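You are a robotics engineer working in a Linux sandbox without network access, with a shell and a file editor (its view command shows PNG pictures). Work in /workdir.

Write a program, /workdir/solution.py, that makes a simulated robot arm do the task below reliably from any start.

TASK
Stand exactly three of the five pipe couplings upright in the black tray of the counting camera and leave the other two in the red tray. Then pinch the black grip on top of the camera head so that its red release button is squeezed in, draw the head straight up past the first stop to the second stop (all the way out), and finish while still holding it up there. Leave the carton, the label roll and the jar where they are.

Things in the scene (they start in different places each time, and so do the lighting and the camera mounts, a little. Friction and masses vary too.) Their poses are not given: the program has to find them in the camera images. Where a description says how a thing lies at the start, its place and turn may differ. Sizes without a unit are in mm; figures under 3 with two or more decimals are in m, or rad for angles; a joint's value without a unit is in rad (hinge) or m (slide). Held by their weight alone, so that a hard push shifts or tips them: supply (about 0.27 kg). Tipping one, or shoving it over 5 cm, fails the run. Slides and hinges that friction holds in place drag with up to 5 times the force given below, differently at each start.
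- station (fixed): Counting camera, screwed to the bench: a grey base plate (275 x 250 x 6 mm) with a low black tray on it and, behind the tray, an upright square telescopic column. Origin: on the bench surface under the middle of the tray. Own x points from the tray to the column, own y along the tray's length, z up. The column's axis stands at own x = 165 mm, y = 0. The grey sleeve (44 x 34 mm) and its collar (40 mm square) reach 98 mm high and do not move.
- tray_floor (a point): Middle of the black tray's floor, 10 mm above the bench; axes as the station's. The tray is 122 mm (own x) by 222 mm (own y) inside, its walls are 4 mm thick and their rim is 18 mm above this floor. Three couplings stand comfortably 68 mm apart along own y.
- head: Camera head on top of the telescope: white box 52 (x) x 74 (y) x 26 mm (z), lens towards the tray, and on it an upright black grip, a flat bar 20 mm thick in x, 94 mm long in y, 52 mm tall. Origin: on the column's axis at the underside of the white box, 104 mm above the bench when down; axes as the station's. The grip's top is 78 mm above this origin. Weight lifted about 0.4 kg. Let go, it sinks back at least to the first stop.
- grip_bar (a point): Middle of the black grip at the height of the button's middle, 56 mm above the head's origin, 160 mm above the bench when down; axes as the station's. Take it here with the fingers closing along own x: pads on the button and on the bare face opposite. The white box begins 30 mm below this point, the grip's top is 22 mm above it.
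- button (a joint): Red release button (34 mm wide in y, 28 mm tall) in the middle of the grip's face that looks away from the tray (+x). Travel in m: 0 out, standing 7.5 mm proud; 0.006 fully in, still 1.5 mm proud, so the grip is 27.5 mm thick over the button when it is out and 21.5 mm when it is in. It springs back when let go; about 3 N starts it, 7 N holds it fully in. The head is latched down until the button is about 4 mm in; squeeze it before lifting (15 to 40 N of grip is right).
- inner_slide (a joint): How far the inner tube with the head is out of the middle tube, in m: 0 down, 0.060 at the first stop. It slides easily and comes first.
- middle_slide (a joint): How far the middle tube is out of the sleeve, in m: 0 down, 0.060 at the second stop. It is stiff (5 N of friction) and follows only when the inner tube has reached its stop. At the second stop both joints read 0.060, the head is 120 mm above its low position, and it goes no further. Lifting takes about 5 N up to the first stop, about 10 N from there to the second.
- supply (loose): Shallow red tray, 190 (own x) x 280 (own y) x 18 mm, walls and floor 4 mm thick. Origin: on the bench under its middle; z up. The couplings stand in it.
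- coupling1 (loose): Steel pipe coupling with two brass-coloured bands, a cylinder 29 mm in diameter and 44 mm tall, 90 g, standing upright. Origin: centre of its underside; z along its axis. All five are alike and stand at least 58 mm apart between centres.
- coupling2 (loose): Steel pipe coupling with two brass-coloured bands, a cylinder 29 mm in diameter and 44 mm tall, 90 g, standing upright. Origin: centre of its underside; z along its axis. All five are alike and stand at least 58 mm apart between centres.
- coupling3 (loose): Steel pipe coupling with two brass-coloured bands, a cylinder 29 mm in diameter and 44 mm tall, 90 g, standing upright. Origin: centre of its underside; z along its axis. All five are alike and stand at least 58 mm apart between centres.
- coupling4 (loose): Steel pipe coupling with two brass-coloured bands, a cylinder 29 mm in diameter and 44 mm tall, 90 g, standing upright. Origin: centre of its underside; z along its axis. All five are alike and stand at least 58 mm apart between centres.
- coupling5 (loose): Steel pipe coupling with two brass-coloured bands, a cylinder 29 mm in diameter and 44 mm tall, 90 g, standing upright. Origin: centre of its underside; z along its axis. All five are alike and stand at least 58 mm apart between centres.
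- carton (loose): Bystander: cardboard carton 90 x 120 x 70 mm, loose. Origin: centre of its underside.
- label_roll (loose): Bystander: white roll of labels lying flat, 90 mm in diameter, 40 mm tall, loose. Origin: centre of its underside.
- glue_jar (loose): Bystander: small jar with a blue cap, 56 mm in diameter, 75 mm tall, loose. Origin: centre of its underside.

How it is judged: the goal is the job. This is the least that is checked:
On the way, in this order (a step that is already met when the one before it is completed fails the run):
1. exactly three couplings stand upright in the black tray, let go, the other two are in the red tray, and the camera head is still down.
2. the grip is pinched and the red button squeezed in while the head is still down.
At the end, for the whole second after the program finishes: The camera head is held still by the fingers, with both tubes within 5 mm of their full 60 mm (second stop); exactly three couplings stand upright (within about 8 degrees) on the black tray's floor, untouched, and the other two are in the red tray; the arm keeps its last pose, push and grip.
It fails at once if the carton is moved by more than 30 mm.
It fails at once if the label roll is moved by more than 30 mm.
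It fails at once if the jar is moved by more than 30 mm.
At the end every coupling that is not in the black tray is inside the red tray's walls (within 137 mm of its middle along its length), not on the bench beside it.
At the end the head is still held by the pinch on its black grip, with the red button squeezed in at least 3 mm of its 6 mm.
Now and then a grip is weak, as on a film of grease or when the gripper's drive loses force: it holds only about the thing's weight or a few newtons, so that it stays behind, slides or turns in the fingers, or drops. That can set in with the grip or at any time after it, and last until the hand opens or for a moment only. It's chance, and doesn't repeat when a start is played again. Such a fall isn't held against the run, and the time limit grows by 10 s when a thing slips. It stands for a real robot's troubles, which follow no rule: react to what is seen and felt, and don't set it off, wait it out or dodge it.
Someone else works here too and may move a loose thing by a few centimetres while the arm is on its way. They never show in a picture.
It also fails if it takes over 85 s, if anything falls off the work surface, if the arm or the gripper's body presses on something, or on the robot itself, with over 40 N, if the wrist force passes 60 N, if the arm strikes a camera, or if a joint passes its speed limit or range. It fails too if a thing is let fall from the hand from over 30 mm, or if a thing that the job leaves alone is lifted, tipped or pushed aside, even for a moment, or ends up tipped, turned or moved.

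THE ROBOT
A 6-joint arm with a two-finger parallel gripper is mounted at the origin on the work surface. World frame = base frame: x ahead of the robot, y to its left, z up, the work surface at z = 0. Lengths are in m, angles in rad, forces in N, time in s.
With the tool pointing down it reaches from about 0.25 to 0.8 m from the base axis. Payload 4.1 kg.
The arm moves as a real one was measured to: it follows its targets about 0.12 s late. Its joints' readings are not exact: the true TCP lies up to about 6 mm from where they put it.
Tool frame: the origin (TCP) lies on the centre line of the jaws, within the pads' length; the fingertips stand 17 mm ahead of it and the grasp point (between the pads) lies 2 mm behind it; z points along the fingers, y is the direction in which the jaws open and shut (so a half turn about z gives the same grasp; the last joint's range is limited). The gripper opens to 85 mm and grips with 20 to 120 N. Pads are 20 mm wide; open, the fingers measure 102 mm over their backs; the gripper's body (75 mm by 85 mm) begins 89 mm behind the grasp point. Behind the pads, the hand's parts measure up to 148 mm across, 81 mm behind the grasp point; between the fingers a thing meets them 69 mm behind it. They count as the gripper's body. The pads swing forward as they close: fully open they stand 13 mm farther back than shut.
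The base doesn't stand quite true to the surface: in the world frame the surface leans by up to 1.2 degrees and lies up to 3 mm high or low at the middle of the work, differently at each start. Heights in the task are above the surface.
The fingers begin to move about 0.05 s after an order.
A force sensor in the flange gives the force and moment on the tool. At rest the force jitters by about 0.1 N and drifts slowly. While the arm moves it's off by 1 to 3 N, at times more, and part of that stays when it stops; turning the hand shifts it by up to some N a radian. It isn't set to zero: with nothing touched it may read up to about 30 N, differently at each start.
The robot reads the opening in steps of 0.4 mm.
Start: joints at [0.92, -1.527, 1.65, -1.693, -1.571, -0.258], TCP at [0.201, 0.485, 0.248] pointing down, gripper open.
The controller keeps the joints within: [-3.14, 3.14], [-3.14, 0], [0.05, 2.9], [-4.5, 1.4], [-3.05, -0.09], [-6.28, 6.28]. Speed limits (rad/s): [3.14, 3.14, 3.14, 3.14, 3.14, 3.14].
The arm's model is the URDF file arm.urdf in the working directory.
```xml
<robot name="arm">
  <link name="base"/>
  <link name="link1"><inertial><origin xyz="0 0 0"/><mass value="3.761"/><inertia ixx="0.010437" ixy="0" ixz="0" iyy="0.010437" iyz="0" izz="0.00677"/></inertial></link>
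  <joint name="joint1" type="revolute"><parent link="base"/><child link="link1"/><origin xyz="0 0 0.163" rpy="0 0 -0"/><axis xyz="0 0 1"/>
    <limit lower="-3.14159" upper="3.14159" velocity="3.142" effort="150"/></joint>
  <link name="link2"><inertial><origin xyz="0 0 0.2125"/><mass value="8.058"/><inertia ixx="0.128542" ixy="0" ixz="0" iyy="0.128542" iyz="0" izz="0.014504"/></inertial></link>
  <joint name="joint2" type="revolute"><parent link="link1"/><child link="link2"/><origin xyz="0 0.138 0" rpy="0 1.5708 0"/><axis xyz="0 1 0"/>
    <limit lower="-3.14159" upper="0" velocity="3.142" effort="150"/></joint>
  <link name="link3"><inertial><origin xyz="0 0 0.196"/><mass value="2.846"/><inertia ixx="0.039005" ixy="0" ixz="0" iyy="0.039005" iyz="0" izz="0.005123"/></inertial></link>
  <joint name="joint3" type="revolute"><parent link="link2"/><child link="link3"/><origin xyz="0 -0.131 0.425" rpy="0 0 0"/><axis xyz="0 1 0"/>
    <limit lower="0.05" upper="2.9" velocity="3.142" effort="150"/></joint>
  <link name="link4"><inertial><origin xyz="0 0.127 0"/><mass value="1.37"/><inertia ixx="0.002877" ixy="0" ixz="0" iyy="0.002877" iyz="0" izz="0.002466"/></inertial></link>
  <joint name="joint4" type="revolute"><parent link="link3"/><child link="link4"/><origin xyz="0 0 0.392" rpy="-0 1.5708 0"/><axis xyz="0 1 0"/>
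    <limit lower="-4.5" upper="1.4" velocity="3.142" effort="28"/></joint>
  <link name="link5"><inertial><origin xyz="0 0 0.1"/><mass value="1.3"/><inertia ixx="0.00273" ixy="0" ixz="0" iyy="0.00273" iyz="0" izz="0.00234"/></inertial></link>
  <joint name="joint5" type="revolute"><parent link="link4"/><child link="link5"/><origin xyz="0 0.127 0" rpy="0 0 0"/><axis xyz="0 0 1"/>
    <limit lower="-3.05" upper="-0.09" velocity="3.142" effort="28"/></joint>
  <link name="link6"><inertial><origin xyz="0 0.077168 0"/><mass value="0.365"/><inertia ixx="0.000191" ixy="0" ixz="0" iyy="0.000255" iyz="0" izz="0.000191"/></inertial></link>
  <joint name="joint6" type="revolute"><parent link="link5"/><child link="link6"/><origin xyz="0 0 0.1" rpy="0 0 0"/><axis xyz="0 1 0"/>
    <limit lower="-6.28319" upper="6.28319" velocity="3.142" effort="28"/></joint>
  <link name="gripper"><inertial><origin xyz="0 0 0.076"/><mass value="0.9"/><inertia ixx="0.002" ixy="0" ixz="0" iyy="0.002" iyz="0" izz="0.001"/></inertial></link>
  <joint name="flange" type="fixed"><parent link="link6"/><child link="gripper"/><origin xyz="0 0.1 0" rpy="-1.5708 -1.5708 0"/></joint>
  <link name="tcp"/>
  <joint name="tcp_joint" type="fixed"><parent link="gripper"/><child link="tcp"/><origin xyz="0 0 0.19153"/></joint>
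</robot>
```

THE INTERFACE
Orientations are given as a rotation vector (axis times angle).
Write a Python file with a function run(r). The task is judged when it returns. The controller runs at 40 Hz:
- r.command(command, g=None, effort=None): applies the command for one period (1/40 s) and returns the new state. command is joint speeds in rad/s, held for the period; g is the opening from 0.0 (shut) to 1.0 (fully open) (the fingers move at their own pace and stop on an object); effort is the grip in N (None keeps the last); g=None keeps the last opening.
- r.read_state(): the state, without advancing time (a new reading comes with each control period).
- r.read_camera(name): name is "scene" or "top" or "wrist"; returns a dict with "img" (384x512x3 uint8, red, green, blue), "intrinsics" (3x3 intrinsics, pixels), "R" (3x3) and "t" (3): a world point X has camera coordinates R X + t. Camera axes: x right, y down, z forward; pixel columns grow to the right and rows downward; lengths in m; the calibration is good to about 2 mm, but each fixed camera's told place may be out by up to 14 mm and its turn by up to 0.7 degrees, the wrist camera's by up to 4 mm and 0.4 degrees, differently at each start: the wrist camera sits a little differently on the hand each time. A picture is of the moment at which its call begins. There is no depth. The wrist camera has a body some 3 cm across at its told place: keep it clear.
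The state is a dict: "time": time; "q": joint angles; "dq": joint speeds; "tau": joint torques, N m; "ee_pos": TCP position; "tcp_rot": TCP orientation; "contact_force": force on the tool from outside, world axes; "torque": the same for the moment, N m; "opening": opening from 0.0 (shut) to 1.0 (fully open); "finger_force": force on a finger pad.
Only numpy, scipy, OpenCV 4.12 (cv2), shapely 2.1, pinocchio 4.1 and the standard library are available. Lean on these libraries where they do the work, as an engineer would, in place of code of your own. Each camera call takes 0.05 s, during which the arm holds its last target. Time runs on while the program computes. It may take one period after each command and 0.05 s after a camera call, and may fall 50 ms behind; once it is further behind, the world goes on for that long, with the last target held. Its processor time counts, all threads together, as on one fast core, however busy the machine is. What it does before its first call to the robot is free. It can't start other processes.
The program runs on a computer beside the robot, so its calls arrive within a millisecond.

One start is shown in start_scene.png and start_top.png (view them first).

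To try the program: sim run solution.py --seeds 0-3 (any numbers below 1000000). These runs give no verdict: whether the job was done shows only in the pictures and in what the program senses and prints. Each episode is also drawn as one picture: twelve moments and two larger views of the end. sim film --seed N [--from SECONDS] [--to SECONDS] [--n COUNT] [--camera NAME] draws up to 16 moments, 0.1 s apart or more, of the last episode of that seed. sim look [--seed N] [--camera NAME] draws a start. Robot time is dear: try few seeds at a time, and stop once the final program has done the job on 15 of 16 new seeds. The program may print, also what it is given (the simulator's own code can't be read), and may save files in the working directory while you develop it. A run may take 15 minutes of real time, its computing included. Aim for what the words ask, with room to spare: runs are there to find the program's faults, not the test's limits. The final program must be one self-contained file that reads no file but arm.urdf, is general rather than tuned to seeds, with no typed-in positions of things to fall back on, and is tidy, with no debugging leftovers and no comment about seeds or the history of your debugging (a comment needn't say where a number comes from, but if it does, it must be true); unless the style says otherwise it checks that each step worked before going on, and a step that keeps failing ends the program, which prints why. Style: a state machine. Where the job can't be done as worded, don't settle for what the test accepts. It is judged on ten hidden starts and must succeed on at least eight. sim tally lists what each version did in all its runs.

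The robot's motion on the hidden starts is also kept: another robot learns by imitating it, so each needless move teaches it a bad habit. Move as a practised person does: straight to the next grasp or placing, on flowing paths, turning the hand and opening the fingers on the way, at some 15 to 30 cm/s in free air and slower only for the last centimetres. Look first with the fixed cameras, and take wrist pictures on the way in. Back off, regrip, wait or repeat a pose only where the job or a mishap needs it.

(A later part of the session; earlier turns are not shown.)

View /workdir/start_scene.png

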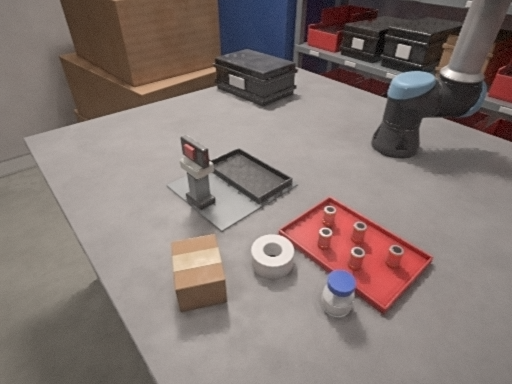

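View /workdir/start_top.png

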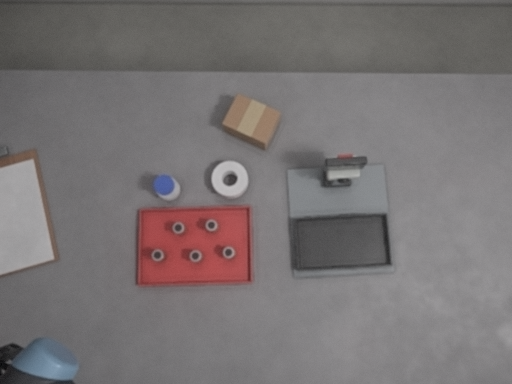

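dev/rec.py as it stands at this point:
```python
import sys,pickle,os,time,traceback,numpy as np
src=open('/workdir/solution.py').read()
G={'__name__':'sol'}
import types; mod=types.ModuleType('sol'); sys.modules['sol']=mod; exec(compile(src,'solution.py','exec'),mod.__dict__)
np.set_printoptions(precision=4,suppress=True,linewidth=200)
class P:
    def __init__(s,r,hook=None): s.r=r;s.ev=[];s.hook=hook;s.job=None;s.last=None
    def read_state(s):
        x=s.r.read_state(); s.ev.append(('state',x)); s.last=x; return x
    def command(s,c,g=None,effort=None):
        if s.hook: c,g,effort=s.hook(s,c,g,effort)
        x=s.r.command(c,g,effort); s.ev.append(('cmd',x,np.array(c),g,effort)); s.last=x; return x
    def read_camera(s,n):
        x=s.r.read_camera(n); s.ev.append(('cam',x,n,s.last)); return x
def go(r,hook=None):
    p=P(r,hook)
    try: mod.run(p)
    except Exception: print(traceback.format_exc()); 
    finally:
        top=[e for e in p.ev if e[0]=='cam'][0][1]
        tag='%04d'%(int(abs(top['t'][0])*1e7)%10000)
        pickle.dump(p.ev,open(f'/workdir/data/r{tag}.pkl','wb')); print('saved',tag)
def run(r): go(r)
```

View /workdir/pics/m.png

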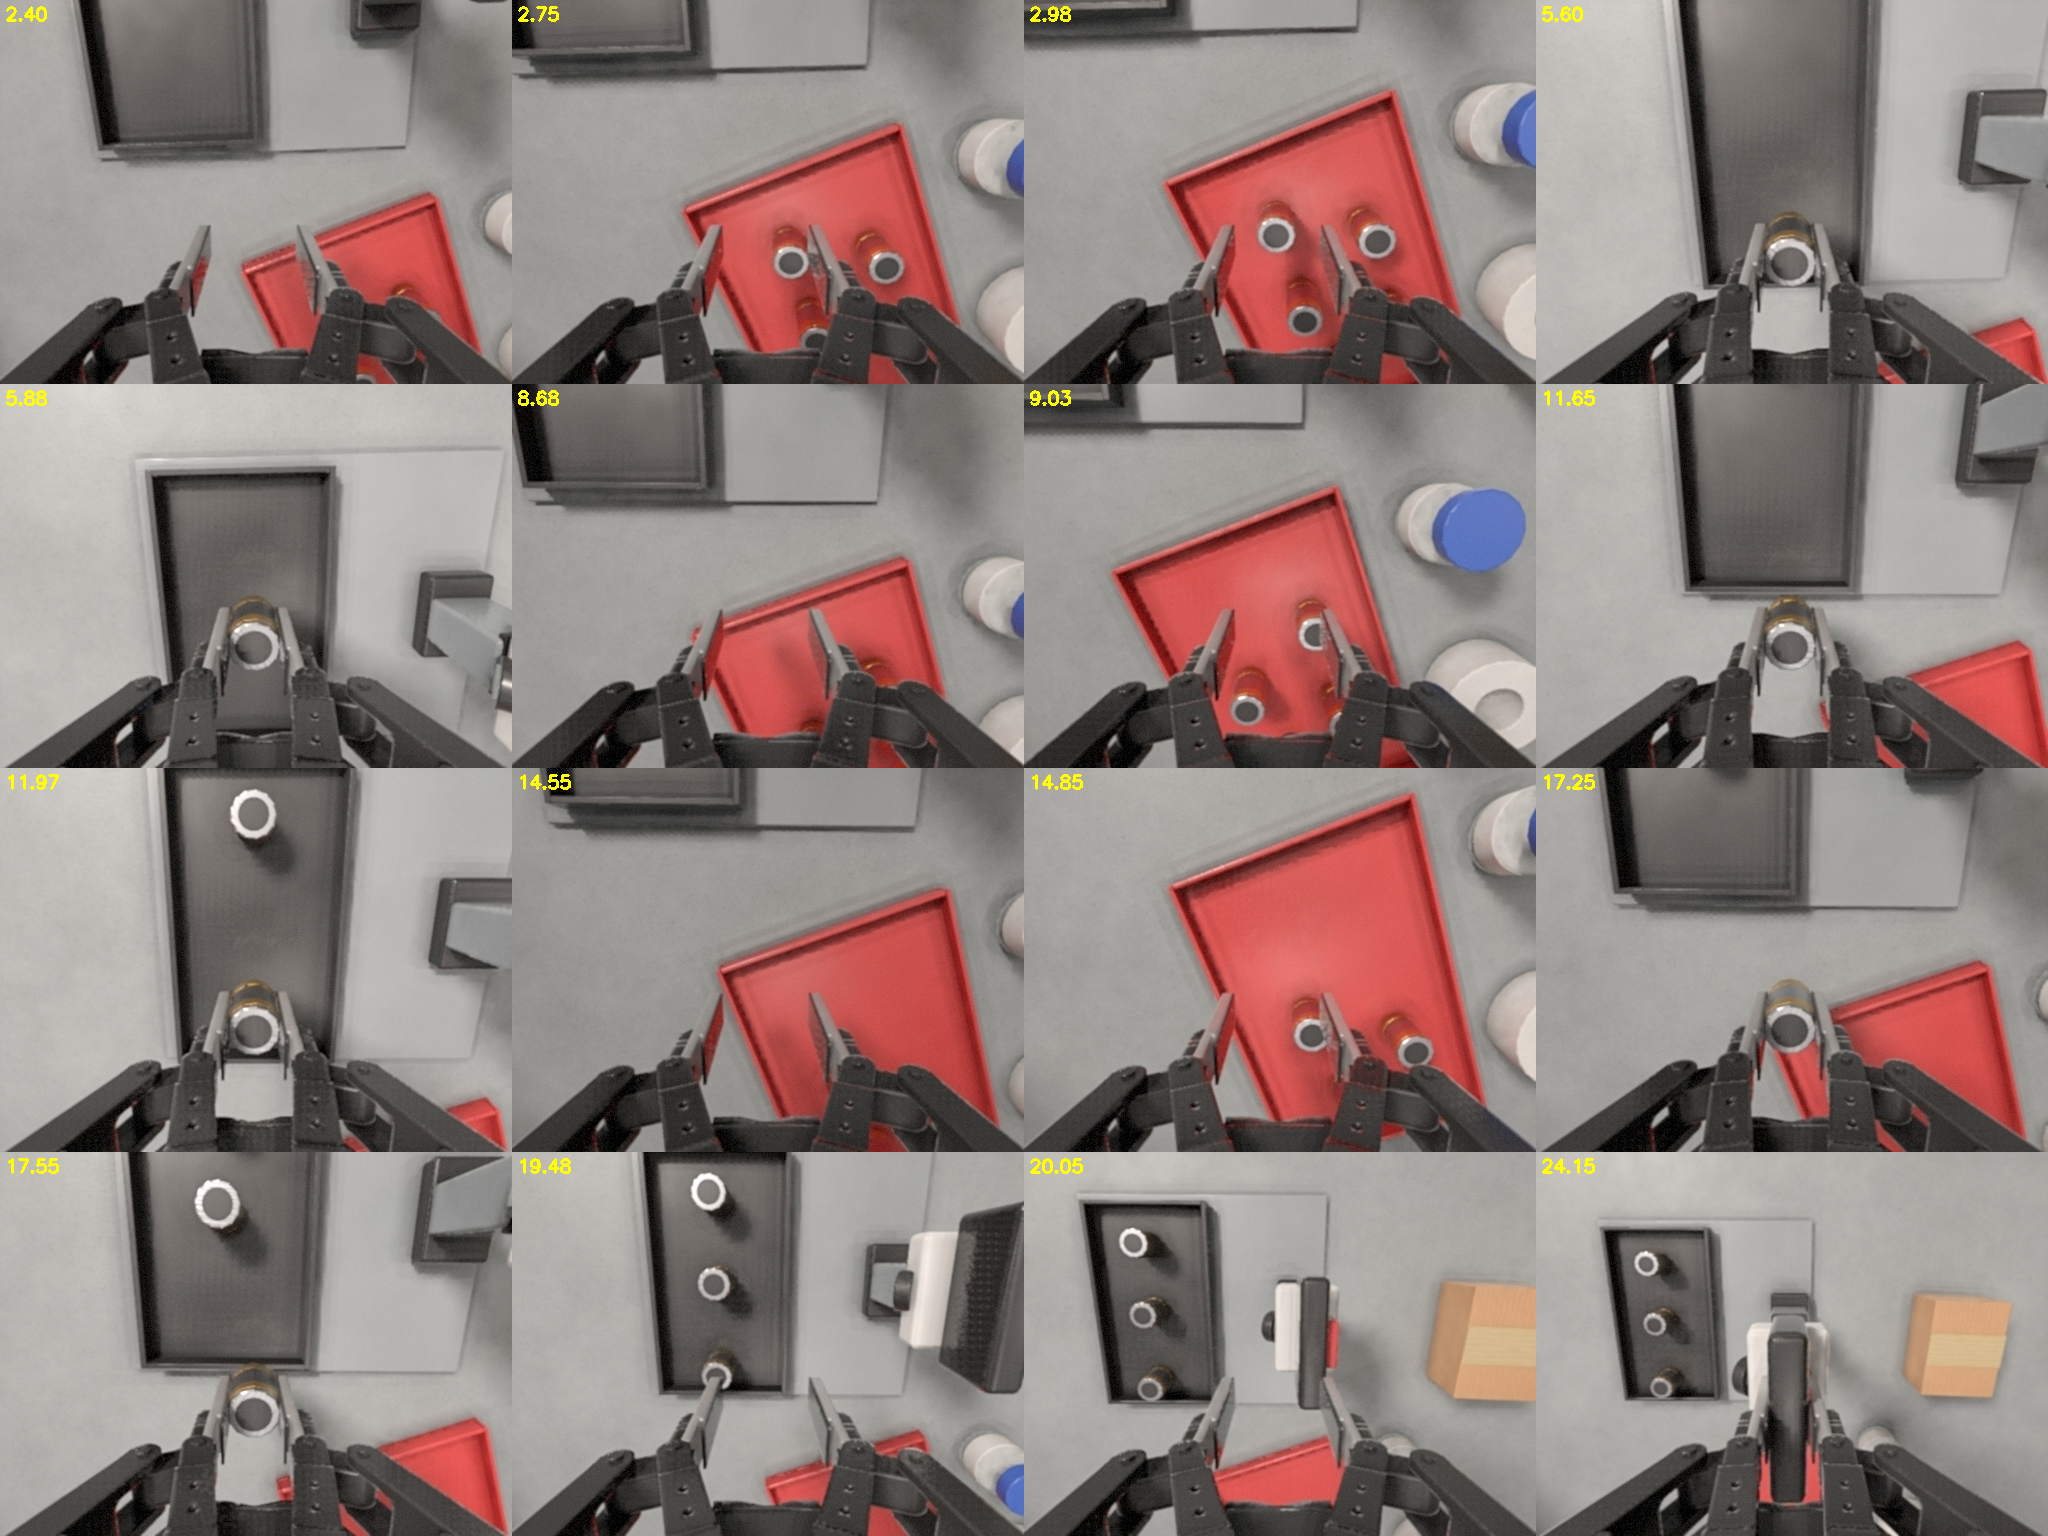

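```bash
cd /workdir; cat > dev/tip.py <<'E'
import sys; sys.path.insert(0,'/workdir/dev')
import rec,numpy as np
m=rec.mod; S=m.State
def main(r):
    j=m.Job(r); j.survey(); a=j.arm; sc=j.scene; rng=np.random.default_rng(int(abs(sc.red[0])*1e6))
    spots=[]
    side=np.sign(m.to_local(sc.station,sc.red[:3])[1])
    def go(*legs): a.follow(*legs); a.wait(lambda:a.arrived(.002))
    while len(spots)<3:
        j.choose(); j.reach(); j.grasp(); a.opening=0
        loc=[(0,0,.01),(-.13,side*.12,0),(.10,side*.09,.006)][len(spots)]
        if len(spots)==2: loc=(-.02,side*.0,0); p=np.r_[m.to_world(sc.red,(-.15,0,0)),sc.hand_yaw]
        else: p=np.r_[m.to_world(sc.station,loc),sc.hand_yaw]
        j.cross_to(p); a.wait(lambda:a.arrived(.02))
        if a.gap<.02: a.opening=.052; spots.append(None); continue
        a.wrist_picture(); go((p+.034*m.UP,.1)); a.opening=.052; a.wait(lambda:False,.3); spots.append(p)
    spots.append(np.r_[sc.couplings[0].base,sc.hand_yaw])
    for p in spots:
        if p is None: continue
        ang=rng.uniform(0,6.28); d=np.array([np.cos(ang),np.sin(ang),0,0])
        s=p-.035*d; j.cross_to(s); a.wait(lambda:a.arrived(.02)); a.opening=0
        go((s+.052*m.UP,.15),(p+.012*d+.052*m.UP,.08),(p+.012*d+.1*m.UP,.2))
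    a.opening=.052
    for p in spots:
        if p is None: continue
        for h in (.2,.1):
            go((m.at_height(p,h),.3)); a.wrist_picture()
    go((np.array([.25,.35,.25,1.2]),.4)); r.read_camera('top')
m.run=main
def run(r): rec.go(r)
E
sim run dev/tip.py --seeds 2-4
```

```text
seed 2: ran (40.13 s)
  peaks (forces smoothed over 0.04 s; joint_speed as a share of its limit): {'wrist_N': 4.42, 'joint_speed': 0.52}
  printed:
    saved 0531
seed 3: ran (39.7 s)
  peaks (forces smoothed over 0.04 s; joint_speed as a share of its limit): {'wrist_N': 6.85, 'joint_speed': 0.51}
  printed:
    saved 5526
seed 4: ran (40.48 s)
  peaks (forces smoothed over 0.04 s; joint_speed as a share of its limit): {'wrist_N': 4.91, 'joint_speed': 0.38}
  printed:
    saved 6196
seed 2 drawn, picture: /workdir/pics/film_15_2.png
seed 3 drawn, picture: /workdir/pics/film_15_3.png
seed 4 drawn, picture: /workdir/pics/film_15_4.png
3 run
```

```bash
cd /workdir; python3 - <<'E'
import pickle,cv2,numpy as np
ims=[]
for t in ('0531','5526','6196'):
    c=[e for e in pickle.load(open(f'data/r{t}.pkl','rb')) if e[0]=='cam']
    ims+=[e[1]['img'][...,::-1] for e in c[-9:]]
idx=[0,1,2,3,4,6,7,8]
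ims=[ims[9*k+i] for k in range(3) for i in idx]
cv2.imwrite('pics/m.png',np.vstack([np.hstack(ims[i:i+4]) for i in range(0,len(ims),4)]))
E
```

View /workdir/pics/m.png

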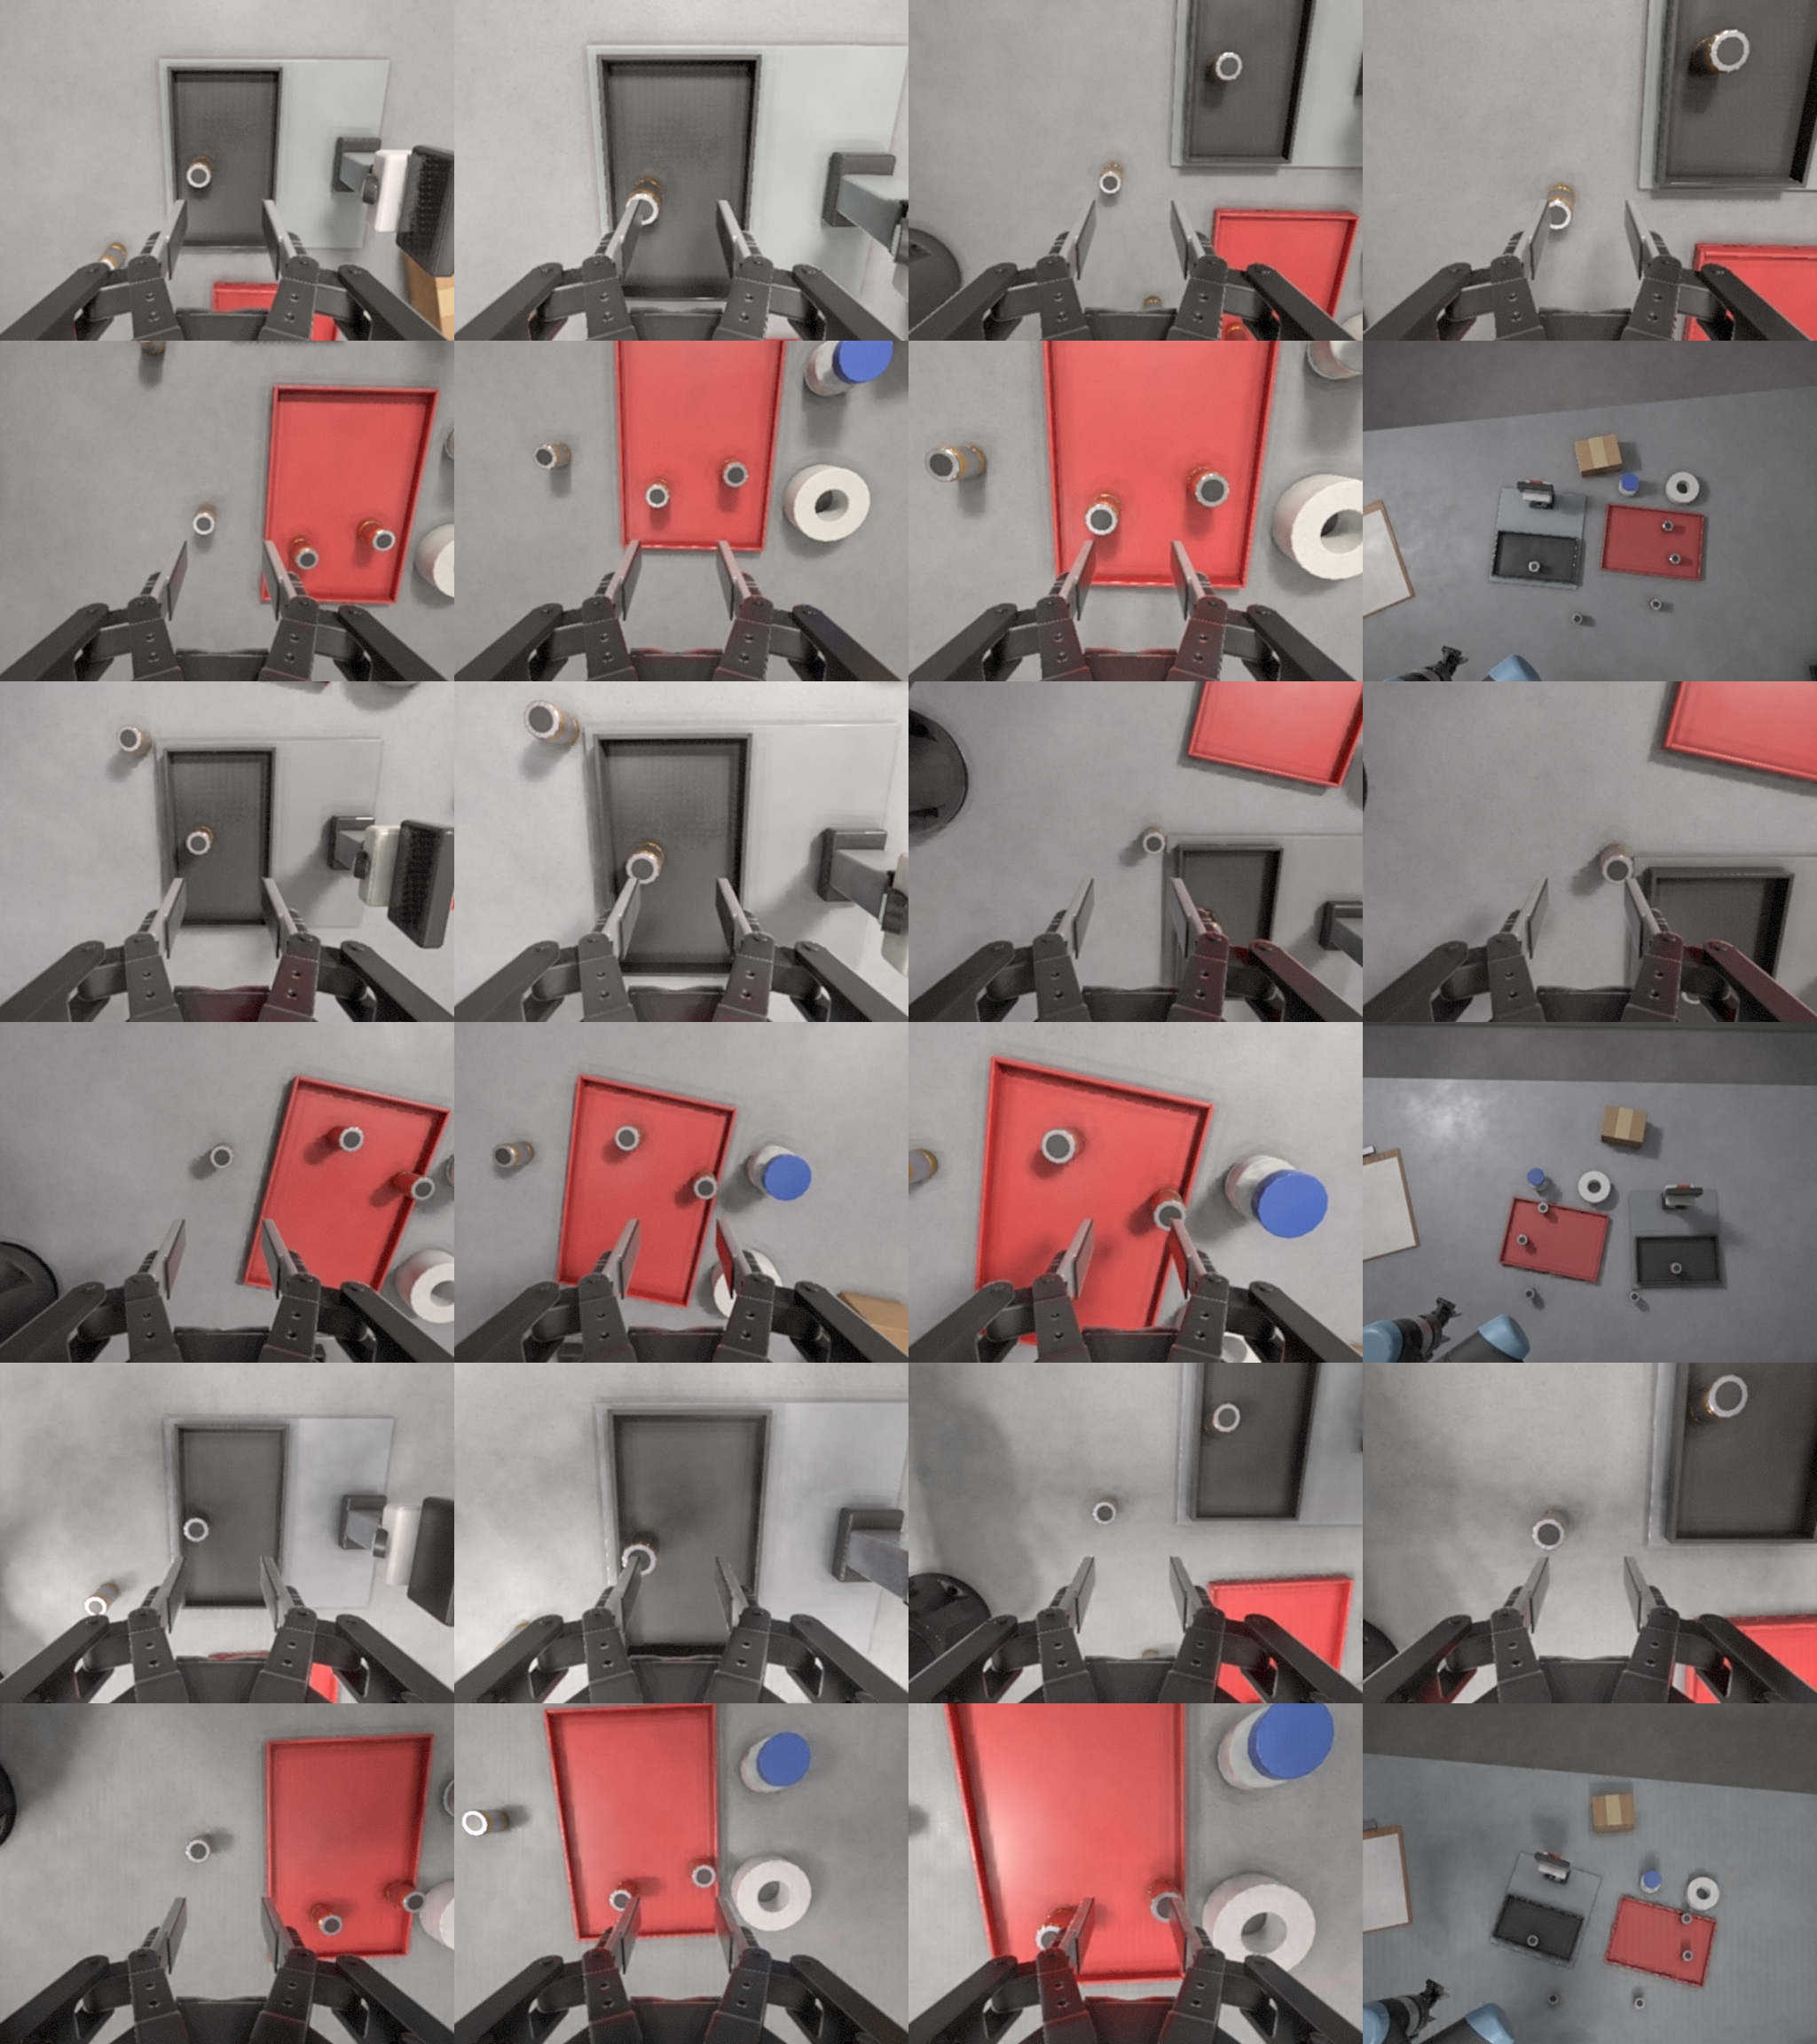

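```bash
cd /workdir; cat > dev/tip.py <<'E'
import sys; sys.path.insert(0,'/workdir/dev')
import rec,numpy as np
m=rec.mod; S=m.State
tilt=[0.0]; turn0=m.turn
def turn(y):
    if sys._getframe(1).f_code.co_name=='tick':
        c,s=np.cos(tilt[0]),np.sin(tilt[0]); return turn0(y)@np.array([[c,0,s],[0,1,0],[-s,0,c]])
    return turn0(y)
m.turn=turn
def main(r):
    j=m.Job(r); j.survey(); a=j.arm; sc=j.scene; rng=np.random.default_rng(int(abs(sc.red[0])*1e6))
    spots=[]
    side=np.sign(m.to_local(sc.station,sc.red[:3])[1])
    def go(*legs): a.follow(*legs); a.wait(lambda:a.arrived(.002))
    def lean(x,y):
        for u in np.linspace(0,1,36): tilt[0]=x+(y-x)*(1-np.cos(np.pi*u))/2; a.tick()
    while len(spots)<3:
        j.choose(); j.reach(); j.grasp(); a.opening=0
        loc=[(0,0,.01),(-.14,side*.12,0),0][len(spots)]
        if len(spots)==2: p=np.r_[m.to_world(sc.red,(-.02,-side*.06,.004)),sc.hand_yaw+side*0]
        else: p=np.r_[m.to_world(sc.station,loc),sc.hand_yaw]
        p[3]+=rng.uniform(-.5,.5)
        j.cross_to(p); a.wait(lambda:a.arrived(.02))
        if a.gap<.02: a.opening=.052; spots.append(None); continue
        lean(0,-.75); go((p+.040*m.UP,.1)); a.opening=.052; a.wait(lambda:False,.4); spots.append(p)
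        go((p+.1*m.UP,.2)); lean(-.75,0); a.wait(lambda:False,.2)
    for p in spots:
        if p is None: continue
        for h in (.2,.1):
            go((np.r_[p[:2],h,sc.hand_yaw],.3)); a.wrist_picture()
    go((np.array([.25,.35,.25,1.2]),.4)); r.read_camera('top')
m.run=main
def run(r): rec.go(r)
E
sim run dev/tip.py --seeds 5-7 | tee /tmp/o; python3 - <<'E'
import pickle,cv2,numpy as np,re
ims=[]
for t in re.findall(r'saved (\d+)',open('/tmp/o').read()):
    c=[e for e in pickle.load(open(f'data/r{t}.pkl','rb')) if e[0]=='cam']
    ims+=[e[1]['img'][...,::-1] for e in c[-7:]]; ims.append(0*ims[0])
cv2.imwrite('pics/m.png',np.vstack([np.hstack(ims[i:i+4]) for i in range(0,len(ims),4)]))
E
```

View /workdir/pics/m.png

```text
seed 5: ran (32.62 s)
  peaks (forces smoothed over 0.04 s; joint_speed as a share of its limit): {'wrist_N': 4.96, 'joint_speed': 0.42}
  printed:
    saved 6581
seed 6: ran (36.45 s)
  peaks (forces smoothed over 0.04 s; joint_speed as a share of its limit): {'wrist_N': 4.1, 'joint_speed': 0.44}
  printed:
    saved 2047
seed 7: ran (33.95 s)
  peaks (forces smoothed over 0.04 s; joint_speed as a share of its limit): {'wrist_N': 5.46, 'joint_speed': 0.43}
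  printed:
    saved 6915
seed 5 drawn, picture: /workdir/pics/film_18_5.png
seed 6 drawn, picture: /workdir/pics/film_18_6.png
seed 7 drawn, picture: /workdir/pics/film_18_7.png
3 run
```

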